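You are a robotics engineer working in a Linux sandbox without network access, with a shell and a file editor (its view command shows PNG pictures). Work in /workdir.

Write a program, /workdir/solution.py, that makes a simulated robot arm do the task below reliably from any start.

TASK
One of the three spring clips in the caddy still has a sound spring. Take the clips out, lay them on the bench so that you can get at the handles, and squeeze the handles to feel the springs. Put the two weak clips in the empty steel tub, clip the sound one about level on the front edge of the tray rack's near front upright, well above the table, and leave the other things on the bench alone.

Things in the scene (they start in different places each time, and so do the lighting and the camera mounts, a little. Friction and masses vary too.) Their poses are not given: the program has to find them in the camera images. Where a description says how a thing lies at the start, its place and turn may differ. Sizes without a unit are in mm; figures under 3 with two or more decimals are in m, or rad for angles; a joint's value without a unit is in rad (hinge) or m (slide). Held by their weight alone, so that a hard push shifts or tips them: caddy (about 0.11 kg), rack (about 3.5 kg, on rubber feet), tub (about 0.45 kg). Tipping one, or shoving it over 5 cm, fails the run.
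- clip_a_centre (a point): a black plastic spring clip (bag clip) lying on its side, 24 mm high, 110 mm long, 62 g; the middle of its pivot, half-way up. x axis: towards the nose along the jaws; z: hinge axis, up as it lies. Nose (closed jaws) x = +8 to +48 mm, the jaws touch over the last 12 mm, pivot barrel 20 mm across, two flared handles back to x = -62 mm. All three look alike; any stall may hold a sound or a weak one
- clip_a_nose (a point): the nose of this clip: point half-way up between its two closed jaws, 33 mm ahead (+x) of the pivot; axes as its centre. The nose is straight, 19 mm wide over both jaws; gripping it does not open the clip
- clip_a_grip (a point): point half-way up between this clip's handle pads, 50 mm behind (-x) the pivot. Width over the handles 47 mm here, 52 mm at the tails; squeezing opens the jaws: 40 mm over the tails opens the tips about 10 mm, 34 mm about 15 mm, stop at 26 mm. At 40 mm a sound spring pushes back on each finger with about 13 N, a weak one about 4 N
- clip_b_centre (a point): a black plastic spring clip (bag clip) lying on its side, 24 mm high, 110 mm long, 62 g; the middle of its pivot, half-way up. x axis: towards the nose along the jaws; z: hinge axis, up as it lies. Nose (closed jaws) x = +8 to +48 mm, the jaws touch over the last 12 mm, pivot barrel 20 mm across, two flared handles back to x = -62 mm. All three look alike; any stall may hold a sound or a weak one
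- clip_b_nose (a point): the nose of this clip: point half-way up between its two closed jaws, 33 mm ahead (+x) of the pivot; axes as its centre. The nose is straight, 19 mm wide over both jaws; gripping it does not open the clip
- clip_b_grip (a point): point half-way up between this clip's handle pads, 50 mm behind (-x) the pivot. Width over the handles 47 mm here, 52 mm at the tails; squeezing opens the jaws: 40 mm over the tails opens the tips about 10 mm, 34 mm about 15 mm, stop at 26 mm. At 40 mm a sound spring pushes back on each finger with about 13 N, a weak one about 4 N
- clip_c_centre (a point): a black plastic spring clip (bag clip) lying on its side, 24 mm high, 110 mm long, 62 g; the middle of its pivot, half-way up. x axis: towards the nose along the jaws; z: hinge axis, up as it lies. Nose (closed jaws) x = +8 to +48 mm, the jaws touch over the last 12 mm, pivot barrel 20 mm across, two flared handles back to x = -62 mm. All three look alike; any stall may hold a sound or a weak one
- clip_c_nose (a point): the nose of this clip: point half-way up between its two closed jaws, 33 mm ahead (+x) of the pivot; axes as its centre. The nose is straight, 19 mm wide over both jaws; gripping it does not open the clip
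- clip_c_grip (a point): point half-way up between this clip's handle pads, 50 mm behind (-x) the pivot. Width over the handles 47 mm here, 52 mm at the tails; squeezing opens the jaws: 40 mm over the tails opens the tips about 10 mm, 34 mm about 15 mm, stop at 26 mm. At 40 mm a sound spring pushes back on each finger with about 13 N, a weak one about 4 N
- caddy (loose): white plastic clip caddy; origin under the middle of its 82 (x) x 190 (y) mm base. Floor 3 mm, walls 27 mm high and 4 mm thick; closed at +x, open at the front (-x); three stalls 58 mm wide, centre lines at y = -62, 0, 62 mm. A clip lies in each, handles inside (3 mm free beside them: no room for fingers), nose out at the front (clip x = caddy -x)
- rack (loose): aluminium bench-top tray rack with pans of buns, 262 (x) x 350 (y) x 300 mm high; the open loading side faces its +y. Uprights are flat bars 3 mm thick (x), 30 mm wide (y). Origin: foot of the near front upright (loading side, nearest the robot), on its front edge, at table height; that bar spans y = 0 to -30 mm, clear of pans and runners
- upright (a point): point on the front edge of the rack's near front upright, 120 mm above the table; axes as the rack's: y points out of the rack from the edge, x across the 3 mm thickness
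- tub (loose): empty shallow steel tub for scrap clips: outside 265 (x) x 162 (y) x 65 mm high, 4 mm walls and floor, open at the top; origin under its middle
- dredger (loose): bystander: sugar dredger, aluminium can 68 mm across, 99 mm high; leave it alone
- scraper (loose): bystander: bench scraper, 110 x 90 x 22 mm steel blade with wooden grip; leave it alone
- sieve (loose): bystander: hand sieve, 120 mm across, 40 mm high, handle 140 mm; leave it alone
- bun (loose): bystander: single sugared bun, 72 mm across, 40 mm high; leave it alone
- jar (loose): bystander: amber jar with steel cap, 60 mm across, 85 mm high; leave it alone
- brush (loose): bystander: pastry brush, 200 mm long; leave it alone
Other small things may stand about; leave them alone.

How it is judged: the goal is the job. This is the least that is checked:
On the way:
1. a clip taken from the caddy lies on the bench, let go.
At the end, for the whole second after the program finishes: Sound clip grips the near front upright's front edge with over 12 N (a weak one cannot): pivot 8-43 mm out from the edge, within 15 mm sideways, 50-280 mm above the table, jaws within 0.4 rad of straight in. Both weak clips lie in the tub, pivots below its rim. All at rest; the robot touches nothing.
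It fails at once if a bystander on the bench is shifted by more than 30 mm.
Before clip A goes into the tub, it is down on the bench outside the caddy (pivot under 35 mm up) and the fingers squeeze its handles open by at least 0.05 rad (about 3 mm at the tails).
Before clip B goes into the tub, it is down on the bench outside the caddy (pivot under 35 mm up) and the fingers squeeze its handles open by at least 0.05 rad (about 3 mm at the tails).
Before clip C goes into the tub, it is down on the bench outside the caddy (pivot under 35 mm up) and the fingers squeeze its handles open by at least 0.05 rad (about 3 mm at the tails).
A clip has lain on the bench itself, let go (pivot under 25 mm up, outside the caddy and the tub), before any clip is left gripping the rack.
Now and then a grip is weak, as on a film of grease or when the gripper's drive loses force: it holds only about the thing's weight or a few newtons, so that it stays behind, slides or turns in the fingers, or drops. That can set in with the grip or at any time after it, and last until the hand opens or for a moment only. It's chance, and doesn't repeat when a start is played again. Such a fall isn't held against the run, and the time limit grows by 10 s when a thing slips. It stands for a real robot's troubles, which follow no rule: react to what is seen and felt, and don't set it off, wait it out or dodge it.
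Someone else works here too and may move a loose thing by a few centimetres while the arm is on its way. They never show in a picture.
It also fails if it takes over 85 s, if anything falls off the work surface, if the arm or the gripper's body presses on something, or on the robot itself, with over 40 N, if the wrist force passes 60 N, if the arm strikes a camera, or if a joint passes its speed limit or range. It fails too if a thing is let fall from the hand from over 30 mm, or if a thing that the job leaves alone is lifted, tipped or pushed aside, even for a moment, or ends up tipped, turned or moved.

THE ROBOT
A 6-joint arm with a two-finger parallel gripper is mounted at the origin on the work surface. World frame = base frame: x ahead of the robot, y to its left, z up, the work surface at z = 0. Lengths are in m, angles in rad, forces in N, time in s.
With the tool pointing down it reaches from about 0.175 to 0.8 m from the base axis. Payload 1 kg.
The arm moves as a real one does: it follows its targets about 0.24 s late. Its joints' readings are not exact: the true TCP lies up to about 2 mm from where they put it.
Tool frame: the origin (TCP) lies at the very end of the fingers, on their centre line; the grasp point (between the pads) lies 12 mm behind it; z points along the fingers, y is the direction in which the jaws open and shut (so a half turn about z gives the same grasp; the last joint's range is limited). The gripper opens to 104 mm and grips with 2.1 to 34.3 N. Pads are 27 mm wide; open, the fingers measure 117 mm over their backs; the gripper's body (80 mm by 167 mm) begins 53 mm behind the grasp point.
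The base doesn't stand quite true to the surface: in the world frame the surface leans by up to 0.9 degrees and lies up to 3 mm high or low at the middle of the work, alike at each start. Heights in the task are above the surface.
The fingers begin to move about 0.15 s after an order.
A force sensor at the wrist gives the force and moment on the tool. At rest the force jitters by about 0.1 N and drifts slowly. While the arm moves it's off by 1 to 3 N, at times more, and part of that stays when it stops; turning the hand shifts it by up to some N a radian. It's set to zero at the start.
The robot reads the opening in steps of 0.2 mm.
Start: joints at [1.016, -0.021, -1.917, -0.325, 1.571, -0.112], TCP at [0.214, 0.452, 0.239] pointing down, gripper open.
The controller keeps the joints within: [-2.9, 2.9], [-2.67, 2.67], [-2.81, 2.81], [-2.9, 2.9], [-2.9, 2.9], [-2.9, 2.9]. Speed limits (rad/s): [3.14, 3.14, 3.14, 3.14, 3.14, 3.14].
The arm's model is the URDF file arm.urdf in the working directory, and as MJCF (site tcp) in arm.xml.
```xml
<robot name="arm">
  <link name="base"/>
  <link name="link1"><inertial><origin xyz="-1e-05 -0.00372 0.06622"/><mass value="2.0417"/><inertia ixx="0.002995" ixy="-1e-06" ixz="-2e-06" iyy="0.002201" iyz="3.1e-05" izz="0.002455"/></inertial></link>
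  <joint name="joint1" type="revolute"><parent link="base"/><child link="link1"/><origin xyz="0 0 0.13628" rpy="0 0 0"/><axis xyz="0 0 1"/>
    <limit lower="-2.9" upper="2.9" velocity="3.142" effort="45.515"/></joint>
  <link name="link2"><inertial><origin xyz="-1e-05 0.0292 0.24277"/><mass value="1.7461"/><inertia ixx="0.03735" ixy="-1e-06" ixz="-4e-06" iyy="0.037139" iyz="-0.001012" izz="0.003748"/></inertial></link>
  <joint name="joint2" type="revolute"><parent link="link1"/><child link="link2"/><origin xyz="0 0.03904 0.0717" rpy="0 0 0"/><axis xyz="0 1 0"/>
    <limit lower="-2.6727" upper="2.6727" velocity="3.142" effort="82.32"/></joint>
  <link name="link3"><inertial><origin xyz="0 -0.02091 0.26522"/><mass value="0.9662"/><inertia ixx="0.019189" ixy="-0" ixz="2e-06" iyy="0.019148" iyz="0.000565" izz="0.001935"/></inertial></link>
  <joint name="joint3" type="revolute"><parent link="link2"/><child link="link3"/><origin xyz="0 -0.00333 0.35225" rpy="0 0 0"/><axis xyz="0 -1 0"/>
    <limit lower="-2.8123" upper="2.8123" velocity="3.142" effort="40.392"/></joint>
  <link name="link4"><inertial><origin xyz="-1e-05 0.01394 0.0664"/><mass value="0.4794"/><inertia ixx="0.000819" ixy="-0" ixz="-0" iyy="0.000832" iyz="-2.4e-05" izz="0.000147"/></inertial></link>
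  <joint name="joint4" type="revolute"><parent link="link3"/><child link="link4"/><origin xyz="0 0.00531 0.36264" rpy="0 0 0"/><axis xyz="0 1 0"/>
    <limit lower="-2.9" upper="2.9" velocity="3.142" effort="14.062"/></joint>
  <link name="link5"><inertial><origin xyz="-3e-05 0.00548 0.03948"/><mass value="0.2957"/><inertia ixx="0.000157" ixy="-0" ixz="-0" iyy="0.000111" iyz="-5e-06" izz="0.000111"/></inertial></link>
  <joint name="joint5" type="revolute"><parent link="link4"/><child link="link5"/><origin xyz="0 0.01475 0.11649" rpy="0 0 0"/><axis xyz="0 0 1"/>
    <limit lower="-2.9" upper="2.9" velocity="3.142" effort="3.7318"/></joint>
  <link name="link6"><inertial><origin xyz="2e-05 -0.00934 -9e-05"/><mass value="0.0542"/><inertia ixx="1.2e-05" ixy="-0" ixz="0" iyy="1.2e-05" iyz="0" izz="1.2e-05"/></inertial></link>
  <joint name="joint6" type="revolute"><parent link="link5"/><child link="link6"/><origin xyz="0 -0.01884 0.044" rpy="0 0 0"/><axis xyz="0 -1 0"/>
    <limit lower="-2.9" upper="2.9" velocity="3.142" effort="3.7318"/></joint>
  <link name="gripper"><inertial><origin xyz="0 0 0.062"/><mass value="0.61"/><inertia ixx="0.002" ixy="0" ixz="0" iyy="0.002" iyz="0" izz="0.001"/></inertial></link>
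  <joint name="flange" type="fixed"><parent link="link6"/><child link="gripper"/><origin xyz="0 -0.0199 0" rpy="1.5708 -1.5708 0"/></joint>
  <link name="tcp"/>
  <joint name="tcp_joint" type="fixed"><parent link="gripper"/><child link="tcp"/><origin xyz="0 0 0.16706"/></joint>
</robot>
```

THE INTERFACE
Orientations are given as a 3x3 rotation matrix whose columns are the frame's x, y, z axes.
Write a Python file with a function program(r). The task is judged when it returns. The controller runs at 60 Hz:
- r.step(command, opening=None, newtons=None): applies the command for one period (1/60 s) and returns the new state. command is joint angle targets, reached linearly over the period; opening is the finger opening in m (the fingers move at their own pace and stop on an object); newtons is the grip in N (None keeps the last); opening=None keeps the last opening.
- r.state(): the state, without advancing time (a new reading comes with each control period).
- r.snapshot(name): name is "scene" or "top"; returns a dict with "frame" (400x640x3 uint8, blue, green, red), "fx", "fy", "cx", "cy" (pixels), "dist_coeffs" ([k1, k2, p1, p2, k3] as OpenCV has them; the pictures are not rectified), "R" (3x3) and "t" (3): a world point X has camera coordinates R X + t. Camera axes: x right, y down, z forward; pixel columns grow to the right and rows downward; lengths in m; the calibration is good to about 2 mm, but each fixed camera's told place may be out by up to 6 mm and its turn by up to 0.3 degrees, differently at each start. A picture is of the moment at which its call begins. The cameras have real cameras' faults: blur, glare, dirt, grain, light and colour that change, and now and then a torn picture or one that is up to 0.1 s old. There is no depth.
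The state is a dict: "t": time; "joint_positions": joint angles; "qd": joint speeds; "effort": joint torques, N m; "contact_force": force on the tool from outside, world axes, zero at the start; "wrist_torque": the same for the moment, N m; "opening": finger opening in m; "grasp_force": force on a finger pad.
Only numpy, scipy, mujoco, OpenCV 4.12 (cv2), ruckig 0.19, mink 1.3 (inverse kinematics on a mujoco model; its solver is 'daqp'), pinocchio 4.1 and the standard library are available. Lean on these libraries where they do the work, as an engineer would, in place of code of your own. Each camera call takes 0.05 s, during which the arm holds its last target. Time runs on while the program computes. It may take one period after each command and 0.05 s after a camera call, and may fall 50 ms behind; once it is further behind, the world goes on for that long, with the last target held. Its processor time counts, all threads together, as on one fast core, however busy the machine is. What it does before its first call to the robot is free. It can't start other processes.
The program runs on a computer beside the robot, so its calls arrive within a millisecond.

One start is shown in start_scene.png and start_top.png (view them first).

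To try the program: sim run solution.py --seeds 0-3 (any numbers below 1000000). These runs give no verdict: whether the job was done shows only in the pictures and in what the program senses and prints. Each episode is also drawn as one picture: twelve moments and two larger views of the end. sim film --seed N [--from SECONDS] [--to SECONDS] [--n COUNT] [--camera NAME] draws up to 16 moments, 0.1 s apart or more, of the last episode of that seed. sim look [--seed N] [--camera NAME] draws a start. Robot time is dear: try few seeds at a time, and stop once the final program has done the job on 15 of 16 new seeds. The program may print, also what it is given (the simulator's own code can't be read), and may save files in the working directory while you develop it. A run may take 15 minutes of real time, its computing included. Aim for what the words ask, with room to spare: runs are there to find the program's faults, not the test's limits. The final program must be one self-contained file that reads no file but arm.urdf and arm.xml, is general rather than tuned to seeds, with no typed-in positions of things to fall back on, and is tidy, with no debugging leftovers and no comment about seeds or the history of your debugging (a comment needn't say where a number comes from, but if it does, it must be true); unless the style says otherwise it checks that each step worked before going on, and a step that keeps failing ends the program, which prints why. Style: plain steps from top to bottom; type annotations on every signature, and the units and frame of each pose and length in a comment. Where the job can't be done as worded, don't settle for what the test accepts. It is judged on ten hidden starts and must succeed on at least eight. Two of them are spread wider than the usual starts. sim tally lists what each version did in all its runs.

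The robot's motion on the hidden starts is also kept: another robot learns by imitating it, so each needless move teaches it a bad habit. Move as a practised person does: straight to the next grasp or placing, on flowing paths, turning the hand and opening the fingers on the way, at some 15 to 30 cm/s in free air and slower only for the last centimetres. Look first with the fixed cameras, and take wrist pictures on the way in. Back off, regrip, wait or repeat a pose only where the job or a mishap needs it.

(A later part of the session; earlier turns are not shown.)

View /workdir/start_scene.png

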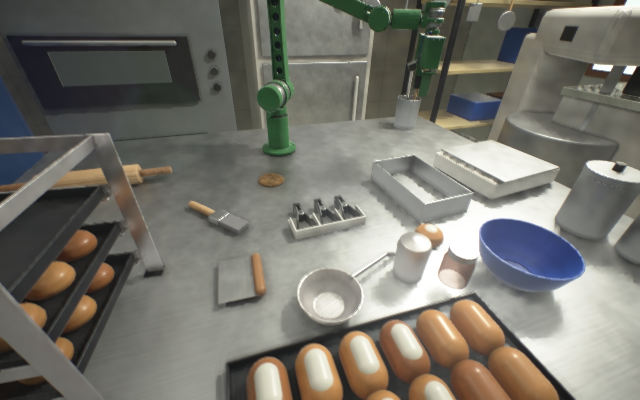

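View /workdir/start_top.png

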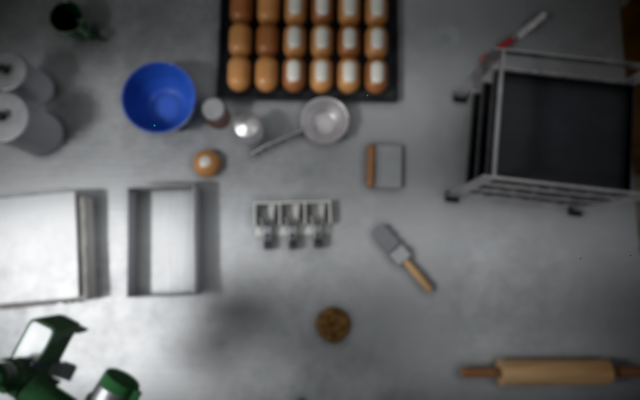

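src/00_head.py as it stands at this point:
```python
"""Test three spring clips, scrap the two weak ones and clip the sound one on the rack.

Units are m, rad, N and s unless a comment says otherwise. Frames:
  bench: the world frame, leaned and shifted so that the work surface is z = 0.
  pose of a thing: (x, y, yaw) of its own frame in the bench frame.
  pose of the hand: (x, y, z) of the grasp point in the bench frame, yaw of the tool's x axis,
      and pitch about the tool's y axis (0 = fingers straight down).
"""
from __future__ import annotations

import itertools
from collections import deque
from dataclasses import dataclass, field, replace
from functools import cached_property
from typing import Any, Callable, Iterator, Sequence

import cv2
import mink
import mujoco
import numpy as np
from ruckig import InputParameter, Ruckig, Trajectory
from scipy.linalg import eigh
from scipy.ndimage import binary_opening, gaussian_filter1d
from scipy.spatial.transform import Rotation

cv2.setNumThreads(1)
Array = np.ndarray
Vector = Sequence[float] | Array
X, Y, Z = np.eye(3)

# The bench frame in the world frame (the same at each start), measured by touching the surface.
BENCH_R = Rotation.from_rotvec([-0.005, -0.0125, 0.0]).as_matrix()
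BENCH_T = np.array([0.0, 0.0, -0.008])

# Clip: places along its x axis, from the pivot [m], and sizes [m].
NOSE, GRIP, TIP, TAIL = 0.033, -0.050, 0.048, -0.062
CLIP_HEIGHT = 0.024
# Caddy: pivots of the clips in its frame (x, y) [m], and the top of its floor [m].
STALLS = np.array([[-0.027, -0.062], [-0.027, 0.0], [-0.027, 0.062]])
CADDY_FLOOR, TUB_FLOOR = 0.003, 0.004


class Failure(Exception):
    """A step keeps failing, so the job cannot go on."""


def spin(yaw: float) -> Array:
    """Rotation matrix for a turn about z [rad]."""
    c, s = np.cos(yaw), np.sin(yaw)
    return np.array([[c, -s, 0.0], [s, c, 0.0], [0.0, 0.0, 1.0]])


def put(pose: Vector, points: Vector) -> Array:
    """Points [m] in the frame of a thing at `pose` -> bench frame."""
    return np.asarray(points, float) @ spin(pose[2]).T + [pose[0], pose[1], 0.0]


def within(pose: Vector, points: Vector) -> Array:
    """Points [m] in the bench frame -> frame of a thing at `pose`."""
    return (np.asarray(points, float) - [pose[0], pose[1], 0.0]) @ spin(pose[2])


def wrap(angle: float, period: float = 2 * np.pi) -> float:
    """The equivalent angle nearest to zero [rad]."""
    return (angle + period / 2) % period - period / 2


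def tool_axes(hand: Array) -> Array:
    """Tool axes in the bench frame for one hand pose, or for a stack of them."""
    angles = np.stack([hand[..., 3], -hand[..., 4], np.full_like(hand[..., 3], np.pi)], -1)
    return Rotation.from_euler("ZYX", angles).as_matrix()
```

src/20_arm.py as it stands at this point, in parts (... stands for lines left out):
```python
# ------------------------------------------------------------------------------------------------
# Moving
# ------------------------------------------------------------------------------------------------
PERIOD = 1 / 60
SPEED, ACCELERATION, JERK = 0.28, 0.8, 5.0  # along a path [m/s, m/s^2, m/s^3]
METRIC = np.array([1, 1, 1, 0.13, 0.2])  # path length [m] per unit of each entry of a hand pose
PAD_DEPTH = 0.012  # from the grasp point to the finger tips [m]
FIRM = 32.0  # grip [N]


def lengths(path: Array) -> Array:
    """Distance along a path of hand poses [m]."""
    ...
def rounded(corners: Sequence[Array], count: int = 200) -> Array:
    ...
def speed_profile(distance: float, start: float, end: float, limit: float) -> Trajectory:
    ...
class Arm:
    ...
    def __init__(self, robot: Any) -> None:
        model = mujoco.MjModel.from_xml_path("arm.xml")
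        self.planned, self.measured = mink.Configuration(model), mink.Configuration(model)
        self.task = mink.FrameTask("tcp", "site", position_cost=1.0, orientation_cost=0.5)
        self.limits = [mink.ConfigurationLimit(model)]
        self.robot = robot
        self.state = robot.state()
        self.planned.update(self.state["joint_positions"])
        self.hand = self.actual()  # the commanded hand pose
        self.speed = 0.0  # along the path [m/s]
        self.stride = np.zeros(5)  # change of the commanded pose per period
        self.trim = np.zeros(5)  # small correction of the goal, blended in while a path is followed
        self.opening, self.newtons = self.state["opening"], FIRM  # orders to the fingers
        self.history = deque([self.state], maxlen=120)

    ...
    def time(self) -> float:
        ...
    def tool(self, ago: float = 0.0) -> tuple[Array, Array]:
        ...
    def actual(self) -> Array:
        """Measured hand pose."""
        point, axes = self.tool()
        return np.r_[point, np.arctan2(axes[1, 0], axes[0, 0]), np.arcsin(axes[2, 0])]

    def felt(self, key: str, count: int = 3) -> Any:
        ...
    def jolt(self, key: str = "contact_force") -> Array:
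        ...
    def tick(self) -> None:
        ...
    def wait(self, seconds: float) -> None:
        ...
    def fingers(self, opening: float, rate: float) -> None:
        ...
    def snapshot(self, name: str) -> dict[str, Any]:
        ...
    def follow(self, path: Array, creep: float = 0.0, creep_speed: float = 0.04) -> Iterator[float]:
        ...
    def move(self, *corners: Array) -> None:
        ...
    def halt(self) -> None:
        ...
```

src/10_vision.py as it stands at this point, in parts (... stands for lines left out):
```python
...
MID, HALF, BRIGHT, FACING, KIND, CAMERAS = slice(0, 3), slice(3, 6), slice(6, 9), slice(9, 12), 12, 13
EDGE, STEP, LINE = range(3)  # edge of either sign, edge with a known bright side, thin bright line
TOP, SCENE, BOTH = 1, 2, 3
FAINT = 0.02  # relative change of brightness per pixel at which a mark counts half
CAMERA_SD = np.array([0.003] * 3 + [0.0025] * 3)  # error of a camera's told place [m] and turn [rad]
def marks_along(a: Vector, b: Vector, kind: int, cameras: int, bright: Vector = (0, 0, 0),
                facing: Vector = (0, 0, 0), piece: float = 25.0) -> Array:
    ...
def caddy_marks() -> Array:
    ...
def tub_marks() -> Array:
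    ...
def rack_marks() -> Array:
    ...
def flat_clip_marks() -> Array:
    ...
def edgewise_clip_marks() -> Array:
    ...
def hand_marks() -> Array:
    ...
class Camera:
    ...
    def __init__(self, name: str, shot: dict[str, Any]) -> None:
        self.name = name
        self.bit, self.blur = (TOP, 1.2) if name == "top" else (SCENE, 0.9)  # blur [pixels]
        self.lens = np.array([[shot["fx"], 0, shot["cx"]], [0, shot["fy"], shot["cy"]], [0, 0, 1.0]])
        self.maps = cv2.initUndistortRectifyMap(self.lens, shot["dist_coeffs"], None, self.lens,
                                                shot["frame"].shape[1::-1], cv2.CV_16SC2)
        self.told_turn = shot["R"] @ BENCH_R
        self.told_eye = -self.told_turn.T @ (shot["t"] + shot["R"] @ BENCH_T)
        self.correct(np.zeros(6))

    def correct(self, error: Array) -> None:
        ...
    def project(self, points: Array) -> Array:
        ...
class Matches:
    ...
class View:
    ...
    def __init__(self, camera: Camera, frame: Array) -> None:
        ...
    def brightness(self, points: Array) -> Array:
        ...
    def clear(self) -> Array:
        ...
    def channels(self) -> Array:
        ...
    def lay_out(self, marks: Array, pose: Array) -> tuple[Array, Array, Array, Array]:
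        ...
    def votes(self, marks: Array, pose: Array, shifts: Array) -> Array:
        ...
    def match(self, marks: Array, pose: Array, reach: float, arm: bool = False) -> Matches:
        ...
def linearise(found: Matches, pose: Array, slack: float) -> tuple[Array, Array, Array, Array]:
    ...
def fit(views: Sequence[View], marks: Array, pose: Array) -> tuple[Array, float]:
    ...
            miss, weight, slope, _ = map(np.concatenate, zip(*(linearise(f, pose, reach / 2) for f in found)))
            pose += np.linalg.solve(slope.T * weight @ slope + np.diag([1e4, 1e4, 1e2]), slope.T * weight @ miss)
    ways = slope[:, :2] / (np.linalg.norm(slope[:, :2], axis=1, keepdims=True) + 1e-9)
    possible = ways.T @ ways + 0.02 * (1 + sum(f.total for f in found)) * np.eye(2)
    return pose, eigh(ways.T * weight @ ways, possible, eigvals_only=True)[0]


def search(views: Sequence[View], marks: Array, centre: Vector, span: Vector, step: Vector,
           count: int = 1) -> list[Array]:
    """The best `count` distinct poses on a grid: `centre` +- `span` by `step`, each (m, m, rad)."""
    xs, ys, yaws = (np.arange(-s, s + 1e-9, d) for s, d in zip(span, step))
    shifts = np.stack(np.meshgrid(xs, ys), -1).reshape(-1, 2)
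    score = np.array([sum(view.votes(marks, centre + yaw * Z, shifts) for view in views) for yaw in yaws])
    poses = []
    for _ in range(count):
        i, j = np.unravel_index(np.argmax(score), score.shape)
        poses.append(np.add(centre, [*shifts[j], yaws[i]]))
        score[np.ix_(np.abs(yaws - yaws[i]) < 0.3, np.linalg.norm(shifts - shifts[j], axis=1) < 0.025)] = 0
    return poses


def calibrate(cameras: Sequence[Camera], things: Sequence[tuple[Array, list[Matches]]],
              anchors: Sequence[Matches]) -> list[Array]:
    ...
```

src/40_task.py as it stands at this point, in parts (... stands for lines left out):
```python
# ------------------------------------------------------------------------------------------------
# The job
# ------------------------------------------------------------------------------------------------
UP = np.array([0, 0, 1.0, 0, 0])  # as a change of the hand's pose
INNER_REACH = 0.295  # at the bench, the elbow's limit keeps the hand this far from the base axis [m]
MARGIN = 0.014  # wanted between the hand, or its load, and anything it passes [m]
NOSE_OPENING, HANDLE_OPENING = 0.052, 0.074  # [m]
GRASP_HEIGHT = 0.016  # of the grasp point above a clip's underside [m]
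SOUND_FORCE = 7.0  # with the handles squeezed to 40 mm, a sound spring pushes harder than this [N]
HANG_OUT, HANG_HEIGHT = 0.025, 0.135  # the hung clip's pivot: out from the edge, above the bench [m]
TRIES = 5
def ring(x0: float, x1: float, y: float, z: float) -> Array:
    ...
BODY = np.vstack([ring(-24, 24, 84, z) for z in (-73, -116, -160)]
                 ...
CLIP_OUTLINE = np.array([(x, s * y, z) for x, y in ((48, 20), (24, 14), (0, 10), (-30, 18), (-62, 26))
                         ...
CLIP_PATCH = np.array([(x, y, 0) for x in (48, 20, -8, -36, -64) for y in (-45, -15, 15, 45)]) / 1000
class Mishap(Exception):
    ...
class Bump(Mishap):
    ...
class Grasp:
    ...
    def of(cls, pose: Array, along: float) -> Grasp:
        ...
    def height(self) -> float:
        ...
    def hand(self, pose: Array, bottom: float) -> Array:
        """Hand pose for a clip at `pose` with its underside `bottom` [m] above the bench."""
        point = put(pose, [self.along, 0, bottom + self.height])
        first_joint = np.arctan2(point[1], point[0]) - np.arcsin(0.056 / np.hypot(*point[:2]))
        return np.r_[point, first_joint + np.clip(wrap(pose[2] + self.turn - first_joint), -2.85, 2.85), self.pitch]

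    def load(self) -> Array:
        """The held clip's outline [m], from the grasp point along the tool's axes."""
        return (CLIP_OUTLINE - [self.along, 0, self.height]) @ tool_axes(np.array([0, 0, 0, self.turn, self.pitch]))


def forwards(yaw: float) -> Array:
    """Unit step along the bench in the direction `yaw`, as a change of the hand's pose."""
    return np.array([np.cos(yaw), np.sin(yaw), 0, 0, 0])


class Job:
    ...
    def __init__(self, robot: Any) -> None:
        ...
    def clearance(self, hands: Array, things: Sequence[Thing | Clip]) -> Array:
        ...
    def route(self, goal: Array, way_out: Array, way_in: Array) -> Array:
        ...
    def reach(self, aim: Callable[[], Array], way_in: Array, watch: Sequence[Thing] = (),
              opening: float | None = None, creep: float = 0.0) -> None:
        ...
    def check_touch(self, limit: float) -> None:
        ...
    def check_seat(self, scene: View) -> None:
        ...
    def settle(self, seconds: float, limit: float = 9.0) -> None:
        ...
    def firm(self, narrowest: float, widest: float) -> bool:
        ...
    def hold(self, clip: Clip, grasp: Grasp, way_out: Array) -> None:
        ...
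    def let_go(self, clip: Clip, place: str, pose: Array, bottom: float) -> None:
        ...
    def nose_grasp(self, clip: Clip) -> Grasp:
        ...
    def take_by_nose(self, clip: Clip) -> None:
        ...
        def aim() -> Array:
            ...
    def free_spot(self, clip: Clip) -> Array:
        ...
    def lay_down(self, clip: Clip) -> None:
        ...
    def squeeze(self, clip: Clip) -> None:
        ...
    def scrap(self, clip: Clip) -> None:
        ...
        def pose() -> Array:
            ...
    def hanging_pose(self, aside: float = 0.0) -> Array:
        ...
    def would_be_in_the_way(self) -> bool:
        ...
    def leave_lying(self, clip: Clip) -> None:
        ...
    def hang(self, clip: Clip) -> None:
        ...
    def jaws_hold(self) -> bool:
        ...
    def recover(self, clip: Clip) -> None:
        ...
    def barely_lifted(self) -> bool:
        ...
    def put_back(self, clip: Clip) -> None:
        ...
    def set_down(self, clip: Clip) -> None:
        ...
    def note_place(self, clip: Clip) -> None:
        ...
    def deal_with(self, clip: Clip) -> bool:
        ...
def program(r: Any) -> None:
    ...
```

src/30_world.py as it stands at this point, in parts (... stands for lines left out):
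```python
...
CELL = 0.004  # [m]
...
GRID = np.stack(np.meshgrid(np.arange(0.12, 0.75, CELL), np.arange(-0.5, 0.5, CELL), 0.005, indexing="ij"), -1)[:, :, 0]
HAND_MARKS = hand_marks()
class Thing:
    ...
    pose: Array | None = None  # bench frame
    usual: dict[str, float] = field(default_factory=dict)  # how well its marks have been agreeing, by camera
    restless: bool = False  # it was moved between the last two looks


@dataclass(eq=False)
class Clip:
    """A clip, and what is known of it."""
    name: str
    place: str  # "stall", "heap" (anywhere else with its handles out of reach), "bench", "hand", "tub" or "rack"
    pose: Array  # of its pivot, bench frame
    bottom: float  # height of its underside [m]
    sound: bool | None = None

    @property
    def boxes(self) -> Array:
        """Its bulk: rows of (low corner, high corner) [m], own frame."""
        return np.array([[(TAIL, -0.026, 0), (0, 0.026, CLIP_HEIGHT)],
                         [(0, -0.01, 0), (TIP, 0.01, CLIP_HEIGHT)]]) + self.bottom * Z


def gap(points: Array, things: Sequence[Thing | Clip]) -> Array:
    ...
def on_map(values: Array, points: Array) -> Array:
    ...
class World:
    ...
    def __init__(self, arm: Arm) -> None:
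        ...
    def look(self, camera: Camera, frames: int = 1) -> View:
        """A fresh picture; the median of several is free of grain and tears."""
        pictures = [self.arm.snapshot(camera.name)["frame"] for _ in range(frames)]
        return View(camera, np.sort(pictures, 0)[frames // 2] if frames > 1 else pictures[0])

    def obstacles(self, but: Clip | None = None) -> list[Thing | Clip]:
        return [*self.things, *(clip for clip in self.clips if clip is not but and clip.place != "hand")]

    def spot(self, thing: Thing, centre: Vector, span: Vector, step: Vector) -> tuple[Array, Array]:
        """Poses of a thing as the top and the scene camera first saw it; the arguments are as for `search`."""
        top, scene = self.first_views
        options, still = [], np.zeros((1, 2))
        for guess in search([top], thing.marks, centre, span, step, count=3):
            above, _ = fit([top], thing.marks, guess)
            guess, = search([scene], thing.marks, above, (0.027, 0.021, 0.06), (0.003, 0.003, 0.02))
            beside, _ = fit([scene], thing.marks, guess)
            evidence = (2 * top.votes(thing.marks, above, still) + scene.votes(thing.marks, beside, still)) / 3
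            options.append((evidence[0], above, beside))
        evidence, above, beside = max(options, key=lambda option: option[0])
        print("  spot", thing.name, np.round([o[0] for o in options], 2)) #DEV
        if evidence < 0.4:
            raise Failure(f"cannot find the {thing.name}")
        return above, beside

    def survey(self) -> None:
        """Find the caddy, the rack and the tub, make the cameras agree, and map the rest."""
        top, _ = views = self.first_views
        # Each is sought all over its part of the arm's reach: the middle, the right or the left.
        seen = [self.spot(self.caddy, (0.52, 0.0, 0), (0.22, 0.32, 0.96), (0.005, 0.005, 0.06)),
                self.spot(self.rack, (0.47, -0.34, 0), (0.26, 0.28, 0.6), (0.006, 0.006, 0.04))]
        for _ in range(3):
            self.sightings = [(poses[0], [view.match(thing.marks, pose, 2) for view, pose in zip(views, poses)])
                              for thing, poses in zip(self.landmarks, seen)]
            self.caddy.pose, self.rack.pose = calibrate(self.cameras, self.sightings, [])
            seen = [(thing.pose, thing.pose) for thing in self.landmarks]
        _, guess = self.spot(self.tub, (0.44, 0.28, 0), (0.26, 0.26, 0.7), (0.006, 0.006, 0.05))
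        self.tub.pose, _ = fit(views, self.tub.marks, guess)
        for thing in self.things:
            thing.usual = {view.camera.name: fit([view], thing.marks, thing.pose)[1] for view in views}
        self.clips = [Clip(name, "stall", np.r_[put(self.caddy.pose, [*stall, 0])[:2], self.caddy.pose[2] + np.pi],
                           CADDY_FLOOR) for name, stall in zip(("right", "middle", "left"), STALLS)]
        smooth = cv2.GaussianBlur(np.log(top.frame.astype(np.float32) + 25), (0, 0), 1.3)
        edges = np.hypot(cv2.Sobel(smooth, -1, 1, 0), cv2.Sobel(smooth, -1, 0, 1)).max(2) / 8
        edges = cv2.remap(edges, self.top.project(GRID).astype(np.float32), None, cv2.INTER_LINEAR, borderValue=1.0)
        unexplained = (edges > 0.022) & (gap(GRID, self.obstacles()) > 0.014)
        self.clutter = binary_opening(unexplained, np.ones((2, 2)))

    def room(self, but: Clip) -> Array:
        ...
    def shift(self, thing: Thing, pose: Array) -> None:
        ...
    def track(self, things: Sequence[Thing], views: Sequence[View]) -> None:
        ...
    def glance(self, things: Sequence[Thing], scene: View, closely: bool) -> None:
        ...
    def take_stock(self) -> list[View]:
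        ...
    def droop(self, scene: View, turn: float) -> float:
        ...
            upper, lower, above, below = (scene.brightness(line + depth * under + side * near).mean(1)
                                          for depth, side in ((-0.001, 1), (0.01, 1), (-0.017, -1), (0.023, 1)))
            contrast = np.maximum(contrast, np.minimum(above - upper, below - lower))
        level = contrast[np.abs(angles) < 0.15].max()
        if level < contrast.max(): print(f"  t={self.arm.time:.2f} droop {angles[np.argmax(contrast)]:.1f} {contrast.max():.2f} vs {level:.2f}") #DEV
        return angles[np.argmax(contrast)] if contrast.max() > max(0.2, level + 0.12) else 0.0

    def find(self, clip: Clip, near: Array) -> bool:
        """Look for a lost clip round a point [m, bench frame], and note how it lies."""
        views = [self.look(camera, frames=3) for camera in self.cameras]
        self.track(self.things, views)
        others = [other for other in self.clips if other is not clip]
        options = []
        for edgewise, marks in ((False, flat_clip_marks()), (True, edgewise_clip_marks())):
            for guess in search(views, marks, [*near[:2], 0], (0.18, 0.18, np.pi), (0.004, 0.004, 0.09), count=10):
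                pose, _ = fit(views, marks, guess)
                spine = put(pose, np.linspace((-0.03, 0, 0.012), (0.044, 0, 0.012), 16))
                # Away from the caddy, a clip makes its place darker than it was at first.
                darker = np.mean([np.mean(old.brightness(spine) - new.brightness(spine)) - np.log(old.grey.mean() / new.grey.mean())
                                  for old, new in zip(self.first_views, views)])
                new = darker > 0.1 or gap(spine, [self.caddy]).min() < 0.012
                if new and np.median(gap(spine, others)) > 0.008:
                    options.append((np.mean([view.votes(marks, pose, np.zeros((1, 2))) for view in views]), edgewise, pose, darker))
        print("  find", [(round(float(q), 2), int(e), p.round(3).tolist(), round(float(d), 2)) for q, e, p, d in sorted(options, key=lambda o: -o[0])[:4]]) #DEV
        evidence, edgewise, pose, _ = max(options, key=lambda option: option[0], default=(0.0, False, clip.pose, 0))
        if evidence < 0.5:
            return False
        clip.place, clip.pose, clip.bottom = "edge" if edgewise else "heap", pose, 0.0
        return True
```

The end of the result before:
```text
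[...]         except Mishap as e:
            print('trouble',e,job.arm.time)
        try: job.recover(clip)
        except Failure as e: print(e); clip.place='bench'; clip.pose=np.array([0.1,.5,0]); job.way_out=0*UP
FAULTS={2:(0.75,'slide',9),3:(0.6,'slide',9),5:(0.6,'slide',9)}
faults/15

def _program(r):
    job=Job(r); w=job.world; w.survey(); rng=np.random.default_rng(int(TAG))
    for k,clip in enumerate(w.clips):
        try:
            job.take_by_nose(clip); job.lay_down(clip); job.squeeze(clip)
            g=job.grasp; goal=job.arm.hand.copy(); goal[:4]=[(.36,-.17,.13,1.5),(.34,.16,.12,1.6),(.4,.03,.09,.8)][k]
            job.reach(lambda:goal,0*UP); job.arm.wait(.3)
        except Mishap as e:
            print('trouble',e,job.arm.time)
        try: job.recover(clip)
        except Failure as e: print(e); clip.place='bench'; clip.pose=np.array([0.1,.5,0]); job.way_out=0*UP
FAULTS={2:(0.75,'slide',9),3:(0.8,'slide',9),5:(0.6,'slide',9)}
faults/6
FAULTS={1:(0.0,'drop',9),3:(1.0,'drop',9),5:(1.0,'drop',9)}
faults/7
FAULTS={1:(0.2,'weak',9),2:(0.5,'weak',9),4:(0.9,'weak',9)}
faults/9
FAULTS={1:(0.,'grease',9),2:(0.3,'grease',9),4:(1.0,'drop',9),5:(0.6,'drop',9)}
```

```bash
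cd /workdir && sed -n 262,312p src/40_task.py; cat t16.py; cat replay.py; cat t8.py; sim tally | tail -40
```

```text
            grasp.turn = abs(wrap(arm.hand[3] - clip.pose[2])).round() and np.pi
            arm.move(grasp.hand(clip.pose, 0.0))
        else:
            self.reach(lambda: grasp.hand(clip.pose, 0.0), 0.06 * UP, opening=HANDLE_OPENING)
        self.astride = False
        arm.wait(0.05)
        for _ in range(2):
            began = arm.time
            arm.fingers(0.057, 0.3)
            arm.fingers(0.02, 0.055)
            world.take_stock()
            firm = self.firm(0.022, 0.03)
            widths, forces = np.array([(s["opening"], s["grasp_force"]) for s in arm.history if s["t"] > began]).T
            felt = forces[(0.036 < widths) & (widths < 0.044)]
            if firm and len(felt) and np.median(felt) > 1.0:
                break
            arm.fingers(HANDLE_OPENING, 0.15)
            arm.wait(0.15)
        else:
            raise Mishap("no firm grip on its handles")
        if clip.sound is None:
            clip.sound = bool(np.median(felt) > SOUND_FORCE)
            print(f"The {clip.name} clip pushes back with {np.median(felt):.1f} N: {'sound' if clip.sound else 'weak'}.")
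        self.rest_width = widths[np.argmax(forces > np.median(felt) / 3)]
        grasp.along -= 0.004  # closing handles grow longer, which pushes the pivot ahead
        print(f"t={arm.time:.2f} squeezed rest {self.rest_width:.4f} along {grasp.along:.4f} w {arm.state['opening']:.4f}") #DEV
        self.hold(clip, grasp, 0.06 * UP)

    # -- To the tub, or to the rack ----------------------------------------------------------------

    def scrap(self, clip: Clip) -> None:
        """Lay the held clip across the emptier end of the tub."""
        arm, tub, grasp = self.arm, self.world.tub, self.grasp
        inside = [within(tub.pose, [*other.pose[:2], 0])[0] for other in self.world.clips if other.place == "tub"]
        end = -np.sign(inside[0]) if inside else np.sign(within(tub.pose, arm.hand[:3])[0])
        across = min((-1, 1), key=lambda s: abs(wrap(tub.pose[2] + s * np.pi / 2 + grasp.turn - arm.hand[3])))

        def pose() -> Array:
            return np.r_[put(tub.pose, [0.052 * end, 0.007 * across, 0])[:2], tub.pose[2] + across * np.pi / 2]

        try:
            self.reach(lambda: grasp.hand(pose(), TUB_FLOOR + 0.002), 0.1 * UP, [tub])
            self.settle(0.15)
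        except Bump:
            if arm.hand[2] > 0.055:  # any lower, it has only come to rest on the other clip
                raise
        self.let_go(clip, "tub", pose(), TUB_FLOOR)
        arm.fingers(0.066, 0.2)
        arm.wait(0.1)
        self.way_out = 0.1 * UP
        print(f"t={arm.time:.2f} tub") #DEV
from replay import *
from t15 import finds
import time
S=mod(); ims=[]
for tag in sys.argv[1:]:
    tag=int(tag)
    with contextlib.redirect_stdout(io.StringIO()): steps,shots,arm,w=world(S,tag)
    F=finds(shots); st=stocks(shots)
    with contextlib.redirect_stdout(io.StringIO()): at(arm,shots,st[0]); w.take_stock()
    for n,i in enumerate(F[:4]):
        k=n//2 if tag>9 else int(tag==9); clip=w.clips[k]; clip.place='hand'
        at(arm,shots,i); near=np.array({6:[.55,-.07,0],9:[.42,.3,0]}.get(tag,[.42,.04,0])); print(tag,n,end=''); t=time.time(); ok=w.find(clip,near)
        at(arm,shots,i); V=[w.look(c,3) for c in w.cameras]
        if n%2==0:
          for v in V: ims.append(around(v,near,draw(v,[(S.edgewise_clip_marks() if clip.place=='edge' else S.flat_clip_marks(),clip.pose)],4),170,4))
        # the same scene with this clip known: what would be found if there were no lost clip here
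        if ok and n%2:
            at(arm,shots,i); print('   without:',end=''); w.find(S.Clip('x','hand',np.zeros(3),0),near)
print(time.time()-t)
cv2.imwrite('a.png',grid(ims,4))
from dv import *
import io,contextlib
class Fake:
    def __init__(s,steps,shots): s.shots=shots; s.i=0; s.st=shots[0][1]
    def state(s): return s.st
    def snapshot(s,n):
        name,st,d=s.shots[s.i]; assert name==n,(name,n,s.i); s.i+=1; return d
def world(S,tag,cal=True):
    steps,shots=pickle.load(open(f'logs/last_{tag}.pkl','rb')); f=Fake(steps,shots); arm=S.Arm(f); w=S.World(arm); w.survey()
    return steps,shots,arm,w
def stocks(shots):
    return [i for i in range(8,len(shots)-3) if shots[i][0]=='top' and shots[i+1][0]=='scene' and abs(shots[i][1]['qd']).max()<.06 and shots[i][1]['opening']<.04 and shots[i+1][1]['t']-shots[i][1]['t']<.07]
def at(arm,shots,i):
    arm.robot.i=i; arm.robot.st=arm.state=shots[i][1]
def view(S,w,shot): return S.View(w.cameras[shot[0]=='scene'],shot[2]['frame'])
def plane(v,o,a,b,us,vs):
    U,W=np.meshgrid(us,vs); Q=o+(U[...,None]*a+W[...,None]*b)/1000
    return cv2.remap(v.frame,v.camera.project(Q).astype(np.float32),None,cv2.INTER_CUBIC)
def draw(v,things,k=3,reach=2):
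    im=cv2.resize(norm(v.frame),None,fx=k,fy=k,interpolation=cv2.INTER_CUBIC)
    for m,p in things:
        _,uv,h,_=v.lay_out(m,p)
        for a,b in zip(uv,h): cv2.line(im,tuple((((a-.6*b)+.5)*k*16-8).astype(int)),tuple((((a+.6*b)+.5)*k*16-8).astype(int)),(0,0,255),1,cv2.LINE_AA,4)
    return im
def first(S,s):
    d=load(s); st=pickle.load(open('logs/last_1.pkl','rb'))[1][0][1]
    shots=[(c,st,d[c][0]) for c in ('top','scene')]+[(c,st,x) for c in ('top','scene') for x in d[c]]
    w=S.World(S.Arm(Fake(0,shots))); w.survey(); return w
def around(v,P,im,h=150,k=5):
    u=(v.camera.project(P)*k).astype(int); im=cv2.copyMakeBorder(im,400,400,400,400,0); return im[u[1]+400-h:u[1]+400+h,u[0]+400-250:u[0]+400+250]
from pl import *
import re
rows=[]
for tag in sys.argv[1:]:
    steps,shots,g=get(tag); t=g('t'); t0=float(re.findall(r't=([\d.]+) rack',open(f'logs/out_{tag}.txt').read())[-1])
    k=(t>t0-1.5)&(t<t0+1.5); F=g('contact_force')[k]; T=g('wrist_torque')[k]; o=g('opening')[k]*1000
    b=(t[k]>t0)&(t[k]<t0+.4); F=F-F[b].mean(0); T=T-T[b].mean(0)
    j=(o>27)&(o<54); print(tag,' '.join(f'{a:.0f}:{f:.1f}/{m:.2f}' for a,f,m in zip(o[j][::2],F[j,0][::2],T[j,2][::2])))
    rows.append((tag,t[k],np.c_[F,T[:,2]*10,o/20]))
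plot(rows,'a.png')
versions 1-8: 32 runs
version 9, logs/dev_0.py: 1 runs, on seeds 0; peak wrist force 3 N, highest fall 0 mm, largest shift of a thing to be left alone 0 mm
version 10, logs/dev_8.py: 1 runs, on seeds 8; peak wrist force 3 N, highest fall 0 mm, largest shift of a thing to be left alone 0 mm
version 11, logs/dev_1.py: 1 runs, on seeds 1; peak wrist force 3 N, highest fall 0 mm, largest shift of a thing to be left alone 0 mm
version 12, logs/dev_5.py: 1 runs, on seeds 5; peak wrist force 4 N, highest fall 4 mm, largest shift of a thing to be left alone 0 mm
version 13, logs/dev_2.py: 1 runs, on seeds 2; peak wrist force 9 N, highest fall 0 mm, largest shift of a thing to be left alone 0 mm
version 14, logs/dev_6.py: 1 runs, on seeds 6; peak wrist force 1 N, highest fall 0 mm, largest shift of a thing to be left alone 0 mm
version 15, logs/dev_7.py: 1 runs, on seeds 7; peak wrist force 1 N, highest fall 0 mm, largest shift of a thing to be left alone 0 mm
version 16, logs/dev_9.py: 1 runs, on seeds 9; peak wrist force 4 N, highest fall 20 mm, largest shift of a thing to be left alone 0 mm
version 17, logs/dev_13.py: 1 runs, on seeds 13; peak wrist force 25 N, highest fall 33 mm, largest shift of a thing to be left alone 13 mm
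version 18, logs/dev_12.py: 1 runs, on seeds 12; peak wrist force 9 N, highest fall 33 mm, largest shift of a thing to be left alone 0 mm
version 19, logs/dev_11.py: 1 runs, on seeds 11; peak wrist force 25 N, highest fall 11 mm, largest shift of a thing to be left alone 0 mm
version 20, logs/dev_15.py: 1 runs, on seeds 15; peak wrist force 22 N, highest fall 31 mm, largest shift of a thing to be left alone 0 mm
The program as it stands hasn't run.
```

```bash
cd /workdir && python - <<'E'
import re
def sub(f,a,b,n=1):
    s=open(f).read(); assert s.count(a)>=1,(f,a); open(f,'w').write(s.replace(a,b) if n==0 else s.replace(a,b,n))
h,v,a,w,t=['src/'+x for x in ('00_head.py','10_vision.py','20_arm.py','30_world.py','40_task.py')]
sub(h,"""yaw of the tool's x axis,
      and pitch about the tool's y axis (0 = fingers straight down).""","""yaw of the tool's x axis,
      pitch about its y axis and roll about its x axis (both 0 = fingers straight down).""")
sub(h,"np.full_like(hand[..., 3], np.pi)]","np.pi + hand[..., 5]]")
sub(a,"[1, 1, 1, 0.13, 0.2]","[1, 1, 1, 0.13, 0.2, 0.2]")
sub(a,"np.zeros(5)","np.zeros(6)",0)
sub(a,"np.arcsin(axes[2, 0])]","np.arcsin(axes[2, 0]), np.arcsin(-axes[2, 1])]")
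sub(t,"UP = np.array([0, 0, 1.0, 0, 0])  # as a change of the hand's pose","UP, ROLL = np.eye(6)[[2, 5]]  # unit changes of the hand's pose")
sub(t,"-2.85, 2.85), self.pitch]","-2.85, 2.85), self.pitch, 0]")
sub(t,"self.turn, self.pitch]))","self.turn, self.pitch, 0]))")
sub(t,"np.sin(yaw), 0, 0, 0])","np.sin(yaw), 0, 0, 0, 0])")
s=open(w).read(); i=s.index("    def find(")
s=s[:i]+'''    def find(self, clip: Clip, near: Array) -> bool:
        """Look for a lost clip round a point [m, bench frame], and note where and how it lies."""
        views = [self.look(camera, frames=3) for camera in self.cameras]
        self.track(self.things, views)
        others = [other for other in self.clips if other is not clip]
        flat, options = flat_clip_marks(), []
        for place, marks in (("heap", flat), ("edge", edgewise_clip_marks())):
            for guess in search(views, marks, [*near[:2], 0], (0.18, 0.18, np.pi), (0.004, 0.004, 0.09), count=10):
                pose, _ = fit(views, marks, guess)
                spine = put(pose, np.linspace((-0.03, 0, 0.012), (0.044, 0, 0.012), 16))
                # A clip makes its new place darker than it was at first.
                darker = np.mean([old.brightness(spine) - new.brightness(spine) - np.log(old.grey.mean() / new.grey.mean())
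                                  for old, new in zip(self.first_views, views)])
                if darker > 0.1 and np.median(gap(spine, others)) > 0.008:
                    options.append((evidence(views, marks, pose), place, pose))
        # Of a clip that is still in its stall, only the nose shows against the bench.
        nose = flat[flat[:, 0] > 0.02] + CADDY_FLOOR * np.eye(flat.shape[1])[2]
        guess, = search(views, nose, self.stall_pose(clip.stall), (0.03, 0.02, 0.15), (0.002, 0.002, 0.05))
        pose, _ = fit(views, nose, guess)
        print("  stall", np.round(within(self.stall_pose(clip.stall),[*pose[:2],0])*1000,1), round(wrap(pose[2]-self.stall_pose(clip.stall)[2]),2), evidence(views, nose, pose), evidence(views, flat, pose)) #DEV
        options.append((evidence(views, nose, pose) - 0.1, "stall", pose))
        print("  find", [(round(float(q), 2), e, p.round(3).tolist()) for q, e, p in sorted(options, key=lambda o: -o[0])[:4]]) #DEV
        best, place, pose = max(options, key=lambda option: option[0])
        if best < 0.53:
            return False
        clip.place, clip.pose, clip.bottom = place, pose, CADDY_FLOOR * (place == "stall")
        return True
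'''
open(w,'w').write(s)
sub(w,'''        self.clips = [Clip(name, "stall", np.r_[put(self.caddy.pose, [*stall, 0])[:2], self.caddy.pose[2] + np.pi],
                           CADDY_FLOOR) for name, stall in zip(("right", "middle", "left"), STALLS)]
''','''        self.clips = [Clip(stall, "stall", self.stall_pose(stall), CADDY_FLOOR) for stall in STALLS]
''')
sub(w,'''    def spot(self''','''    def stall_pose(self, stall: str) -> Array:
        """Pose of a clip that lies right home in a stall."""
        return np.r_[put(self.caddy.pose, STALLS[stall])[:2], self.caddy.pose[2] + np.pi]

    def spot(self''')
sub(h,"""# Caddy: pivots of the clips in its frame (x, y) [m], and the top of its floor [m].
STALLS = np.array([[-0.027, -0.062], [-0.027, 0.0], [-0.027, 0.062]])
CADDY_FLOOR, TUB_FLOOR = 0.003, 0.004""","""# The stalls, as the robot sees them, with the place of each clip's pivot in the caddy's frame [m].
STALLS = {"right": (-0.027, -0.062, 0), "middle": (-0.027, 0, 0), "left": (-0.027, 0.062, 0)}
CADDY_FLOOR, TUB_FLOOR = 0.003, 0.004  # above the bench [m]""")
sub(w,'''    """A clip, and what is known of it."""
    name: str
    place: str  # "stall", "heap" (anywhere else with its handles out of reach), "bench", "hand", "tub" or "rack"
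''','''    """A clip, and what is known of it.

    Its place is "stall", "hand", "bench", "tub" or "rack"; after a fall it may also be
    "edge" (standing on a jaw and a handle) or "heap" (lying with its handles out of reach).
    """
    stall: str  # where it was at first
    place: str
''')
sub(t,"clip.name","clip.stall",0)
sub(v,'''def search(views''','''def evidence(views: Sequence[View], marks: Array, pose: Array) -> float:
    """How strongly the pictures show a thing at `pose` (0 to 1)."""
    return np.mean([view.votes(marks, pose, np.zeros((1, 2))) for view in views])


def search(views''')
sub(w,'''        options, still = [], np.zeros((1, 2))
''','''        options = []
''')
sub(w,'''            evidence = (2 * top.votes(thing.marks, above, still) + scene.votes(thing.marks, beside, still)) / 3
            options.append((evidence[0], above, beside))
        evidence, above, beside = max''','''            score = (2 * evidence([top], thing.marks, above) + evidence([scene], thing.marks, beside)) / 3
            options.append((score, above, beside))
        score, above, beside = max''')
sub(w,"if evidence < 0.4:","if score < 0.4:")
E
sed -i "s/S.Clip('x','hand',np.zeros(3),0)/S.Clip(clip.stall,'hand',np.zeros(3),0)/" t16.py; python t16.py 6 7 9 11 12 13 15 2>&1 | grep -v track
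cat > t17.py <<'E'
from replay import *
S=mod()
for s in range(24):
    with contextlib.redirect_stdout(io.StringIO()): w=first(S,s)
    V=w.first_views; flat=S.flat_clip_marks(); nose=flat[flat[:,0]>.02]+.003*np.eye(14)[2]; out=[]
    for c in w.clips:
        g,=S.search(V,nose,c.pose,(.03,.02,.15),(.002,.002,.05)); p,_=S.fit(V,nose,g)
        out.append('%5.1f %5.1f %5.2f q%.2f'%(*(S.within(c.pose,[*p[:2],0])[:2]*1000),p[2]-c.pose[2],S.evidence(V,nose,p)))
    print(s,' | '.join(out))
E
python t17.py
```

```text
6 0  stall [-1.5  9.2  0. ] -0.18 0.8287581699346405 0.406060606060606
  find [(0.73, 'stall', [0.581, -0.085, 2.905])]
6 1  stall [-2.5  9.3  0. ] -0.17 0.8133169934640523 0.4128045157456922
  find [(0.71, 'stall', [0.582, -0.085, 2.918])]
   without:  stall [-2.5  9.3  0. ] -0.17 0.8133169934640523 0.4128045157456922
  find [(0.71, 'stall', [0.582, -0.085, 2.918])]
7 0  t=9.07 search caddy [-50.8  44.8  60.9] q 0.09->0.41/0.70
  t=9.07 search tub [ 1.4  8.5 72.1] q 0.20->0.44/0.40
  stall [ 24.8 -10.6   0. ] -0.06 0.6472222222222223 0.3798351158645277
  find [(0.63, 'heap', [0.413, 0.069, -2.559]), (0.62, 'heap', [0.422, 0.049, -2.985]), (0.6, 'edge', [0.414, 0.053, -2.986]), (0.55, 'stall', [0.429, 0.038, 3.032])]
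7 1  t=11.35 search caddy [  2.8  61.8 -10.1] q 0.41->0.63/0.70
  stall [-8.9  0.4  0. ] 0.15 0.5430555555555556 0.2604500891265597
  find [(0.63, 'heap', [0.422, 0.047, -2.879]), (0.62, 'heap', [0.41, 0.07, -2.548]), (0.59, 'edge', [0.426, 0.051, 0.302]), (0.56, 'edge', [0.425, 0.044, 3.07])]
   without:  stall [-8.9  0.4  0. ] 0.15 0.5430555555555556 0.2604500891265597
  find [(0.48, 'heap', [0.42, 0.087, 1.071]), (0.44, 'stall', [0.464, 0.087, 3.238]), (0.41, 'edge', [0.423, 0.104, 1.653])]
9 0  stall [-24.5 -29.4   0. ] -0.1 0.5002450980392157 0.26129679144385026
  find [(0.4, 'stall', [0.58, 0.171, 2.902])]
9 1  stall [-22.2 -27.2   0. ] -0.16 0.5159313725490196 0.21146761734997027
  find [(0.42, 'stall', [0.577, 0.169, 2.841])]
11 0  stall [30.6  2.1  0. ] -0.11 0.369281045751634 0.2042855020796197
  find [(0.78, 'edge', [0.376, -0.01, -1.572]), (0.72, 'edge', [0.377, -0.009, -1.494]), (0.59, 'edge', [0.377, -0.032, -1.714]), (0.57, 'heap', [0.372, -0.013, -1.394])]
11 1  stall [32.5 -1.9  0. ] -0.02 0.34330065359477124 0.19276589423648247
  find [(0.76, 'edge', [0.373, -0.009, -1.636]), (0.65, 'edge', [0.38, -0.008, -1.425]), (0.6, 'edge', [0.377, -0.031, -1.711]), (0.54, 'heap', [0.372, -0.013, -1.391])]
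   without:  stall [32.5 -1.9  0. ] -0.02 0.34330065359477124 0.19276589423648247
  find [(0.24, 'stall', [0.416, -0.066, 2.604])]
11 2  stall [-20.  -30.9   0. ] -0.02 0.26348039215686275 0.20154486036838978
  find [(0.58, 'heap', [0.415, 0.044, -2.226]), (0.53, 'edge', [0.422, 0.036, -2.56]), (0.53, 'heap', [0.44, 0.048, 0.694]), (0.53, 'edge', [0.425, 0.03, 0.665])]
11 3  stall [-22.8 -32.2   0. ] 0.02 0.211437908496732 0.17635918003565063
  find [(0.56, 'heap', [0.415, 0.044, -2.227]), (0.55, 'edge', [0.427, 0.034, 0.604]), (0.53, 'heap', [0.424, 0.032, -2.762]), (0.51, 'edge', [0.422, 0.037, -2.558])]
   without:  stall [-22.8 -32.2   0. ] 0.02 0.211437908496732 0.17635918003565063
  find [(0.11, 'stall', [0.51, -0.013, 2.646])]
12 0  stall [-25.2  30.7   0. ] 0.18 0.22508169934640523 0.19405080213903744
  find [(0.69, 'heap', [0.384, 0.041, -2.033]), (0.62, 'edge', [0.391, 0.037, -2.355]), (0.53, 'heap', [0.396, 0.031, -2.48]), (0.52, 'heap', [0.396, 0.052, 0.915])]
12 1  stall [-24.9  31.    0. ] 0.17 0.22753267973856212 0.1889260249554367
  find [(0.68, 'heap', [0.383, 0.04, -2.035]), (0.62, 'edge', [0.39, 0.039, -2.323]), (0.52, 'heap', [0.396, 0.053, 0.889]), (0.51, 'heap', [0.396, 0.03, -2.484])]
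   without:  stall [-24.9  31.    0. ] 0.17 0.22753267973856212 0.1889260249554367
  find [(0.13, 'stall', [0.596, 0.024, 3.6])]
12 2  stall [ 23.1 -27.7   0. ] -0.18 0.35498366013071897 0.23187759952465836
  find [(0.51, 'edge', [0.421, 0.098, 1.045]), (0.47, 'heap', [0.45, 0.115, -2.377]), (0.46, 'heap', [0.431, 0.124, 0.936]), (0.46, 'edge', [0.452, 0.107, 0.787])]
12 3  stall [ 23.4 -27.7   0. ] -0.17 0.3457516339869281 0.22684937611408199
  find [(0.5, 'edge', [0.421, 0.098, 1.047]), (0.47, 'edge', [0.456, 0.115, -2.52]), (0.47, 'heap', [0.435, 0.132, -2.624]), (0.44, 'edge', [0.431, 0.12, 1.161])]
13 0  stall [-25.4 -23.3   0. ] -0.14 0.1597222222222222 0.14919786096256685
  find [(0.72, 'heap', [0.415, 0.056, -2.103]), (0.62, 'edge', [0.424, 0.051, -2.433]), (0.52, 'heap', [0.426, 0.044, -2.553]), (0.52, 'heap', [0.432, 0.061, 1.045])]
13 1  stall [-25.7 -22.1   0. ] -0.16 0.07271241830065359 0.12666369578134284
  find [(0.71, 'heap', [0.414, 0.056, -2.103]), (0.6, 'edge', [0.425, 0.051, -2.423]), (0.54, 'heap', [0.397, 0.03, -2.082]), (0.52, 'heap', [0.427, 0.045, -2.56])]
   without:  stall [-25.7 -22.    0. ] -0.16 0.07271241830065359 0.12666369578134284
  find [(-0.03, 'stall', [0.578, 0.037, 2.879])]
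13 2  stall [ 24.  -14.1   0. ] -0.14 0.2549019607843137 0.18221925133689837
  find [(0.6, 'edge', [0.492, 0.102, 0.433]), (0.56, 'edge', [0.483, 0.104, -2.588]), (0.51, 'heap', [0.497, 0.104, 0.383]), (0.49, 'edge', [0.472, 0.088, 0.518])]
13 3  stall [ 23.9 -14.6   0. ] -0.13 0.26127450980392153 0.17944890077243017
  find [(0.58, 'edge', [0.492, 0.103, 0.463]), (0.57, 'edge', [0.483, 0.104, -2.578]), (0.52, 'heap', [0.495, 0.102, 0.329]), (0.48, 'edge', [0.472, 0.089, 0.526])]
   without:  stall [ 23.9 -14.6   0. ] -0.13 0.26127450980392153 0.17944890077243017
  find [(0.46, 'edge', [0.49, 0.131, -3.044]), (0.16, 'stall', [0.535, 0.097, 2.901])]
15 0  stall [-25.2 -35.    0. ] -0.15 0.4503267973856209 0.3121732026143791
  find [(0.76, 'edge', [0.429, 0.027, -1.446]), (0.76, 'edge', [0.432, 0.027, -1.354]), (0.58, 'heap', [0.432, 0.025, -1.429]), (0.56, 'edge', [0.428, 0.042, 1.663])]
15 1  stall [-25.4 -35.    0. ] -0.16 0.45032679738562087 0.3126782531194296
  find [(0.78, 'edge', [0.429, 0.027, -1.449]), (0.76, 'edge', [0.432, 0.027, -1.352]), (0.58, 'edge', [0.437, 0.014, -1.445]), (0.56, 'edge', [0.428, 0.042, 1.663])]
   without:  stall [-25.4 -35.    0. ] -0.16 0.45032679738562087 0.3126782531194296
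  find [(0.35, 'stall', [0.594, -0.035, 2.472])]
15 2  t=22.85 search caddy [0.2 0.1 1.3] q 0.43->0.42/0.62
  stall [-24.1 -34.5   0. ] -0.17 0.506781045751634 0.41275252525252526
  find [(0.68, 'heap', [0.507, 0.081, -2.424]), (0.63, 'edge', [0.511, 0.075, -2.711]), (0.58, 'heap', [0.484, 0.062, -2.406]), (0.55, 'edge', [0.526, 0.073, 0.463])]
15 3  stall [-22.8 -34.6   0. ] -0.18 0.5543300653594772 0.4183006535947712
  find [(0.69, 'heap', [0.507, 0.081, -2.424]), (0.64, 'edge', [0.511, 0.075, -2.714]), (0.57, 'heap', [0.484, 0.062, -2.406]), (0.57, 'edge', [0.525, 0.073, 0.461])]
   without:  stall [-22.8 -34.6   0. ] -0.18 0.5543300653594772 0.4183006535947712
  find [(0.45, 'stall', [0.622, 0.02, 2.451])]
1.5531630516052246
0   0.5  10.4 -0.18 q0.72 |   0.5  11.6 -0.21 q0.69 |  -1.8   9.6 -0.14 q0.61
1   1.0   7.2 -0.15 q0.73 |   0.8   4.4 -0.09 q0.72 |  -0.1   0.1  0.05 q0.72
2  -0.1   8.2 -0.14 q0.67 |  -1.4  -0.6  0.07 q0.68 |  -0.4   7.9 -0.15 q0.67
3   2.2   8.3 -0.19 q0.65 |  -4.0  11.2 -0.15 q0.70 |  -3.4   9.1 -0.12 q0.69
4  -2.3   6.0 -0.08 q0.76 |  -4.5  10.7 -0.09 q0.60 |  -2.6   7.1 -0.08 q0.75
5   2.2   6.0 -0.11 q0.74 |   1.4   8.8 -0.17 q0.73 |   4.1   9.4 -0.19 q0.77
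6  -2.0   9.5 -0.17 q0.79 |  -1.5   8.9 -0.14 q0.80 |   1.5   5.9 -0.11 q0.82
7   0.2  10.6 -0.20 q0.75 |   1.0   9.0 -0.20 q0.75 |   0.1   8.8 -0.16 q0.73
8  -0.9   9.2 -0.17 q0.67 |   0.6   4.9 -0.08 q0.75 |   0.1   8.7 -0.12 q0.77
9  -0.1  11.0 -0.19 q0.66 |  -0.0   8.5 -0.16 q0.62 |   1.4   9.7 -0.19 q0.67
10  -3.1   9.5 -0.14 q0.75 |   1.5   5.6 -0.09 q0.66 |  -0.6   9.7 -0.20 q0.75
11   1.0  -7.5  0.19 q0.67 |  -1.4   5.5 -0.09 q0.67 |  -0.8   7.9 -0.14 q0.63
12  -0.3   8.3 -0.15 q0.78 |   0.4   7.0 -0.15 q0.70 |   2.2   7.5 -0.14 q0.71
13   1.2   5.8 -0.13 q0.73 |  -2.0  10.2 -0.21 q0.69 |  -1.3  10.6 -0.18 q0.69
14   2.1   0.8 -0.03 q0.72 |   0.7   0.9 -0.00 q0.75 |   2.2   8.1 -0.17 q0.74
15   1.8  -1.4  0.10 q0.72 |   3.4  11.7 -0.14 q0.70 |   0.6   4.9 -0.09 q0.73
16   3.1   7.0 -0.15 q0.62 |   3.8  -3.0  0.09 q0.57 |   3.0   2.4 -0.02 q0.52
17   0.6  -1.1  0.08 q0.67 |  -2.3   9.8 -0.12 q0.69 |  -0.7   7.3 -0.14 q0.78
18  -0.6   6.6 -0.16 q0.73 |   1.1  11.3 -0.22 q0.70 |  -2.5  10.0 -0.16 q0.62
19  -0.1   8.6 -0.15 q0.79 |   1.9  11.8 -0.25 q0.77 |   3.0  11.4 -0.21 q0.72
20  -2.1  11.6 -0.25 q0.74 |   1.5  12.0 -0.22 q0.72 |  -3.7  10.9 -0.15 q0.65
21  -1.7   5.6 -0.06 q0.71 |   0.9   8.3 -0.14 q0.73 |  -1.7   4.8 -0.01 q0.70
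22  -0.1   6.9 -0.12 q0.79 |   0.9   8.7 -0.17 q0.61 |   0.5   3.8 -0.05 q0.53
23  -0.6   7.9 -0.12 q0.72 |   0.8   9.2 -0.19 q0.76 |  -0.6   8.4 -0.18 q0.74
```

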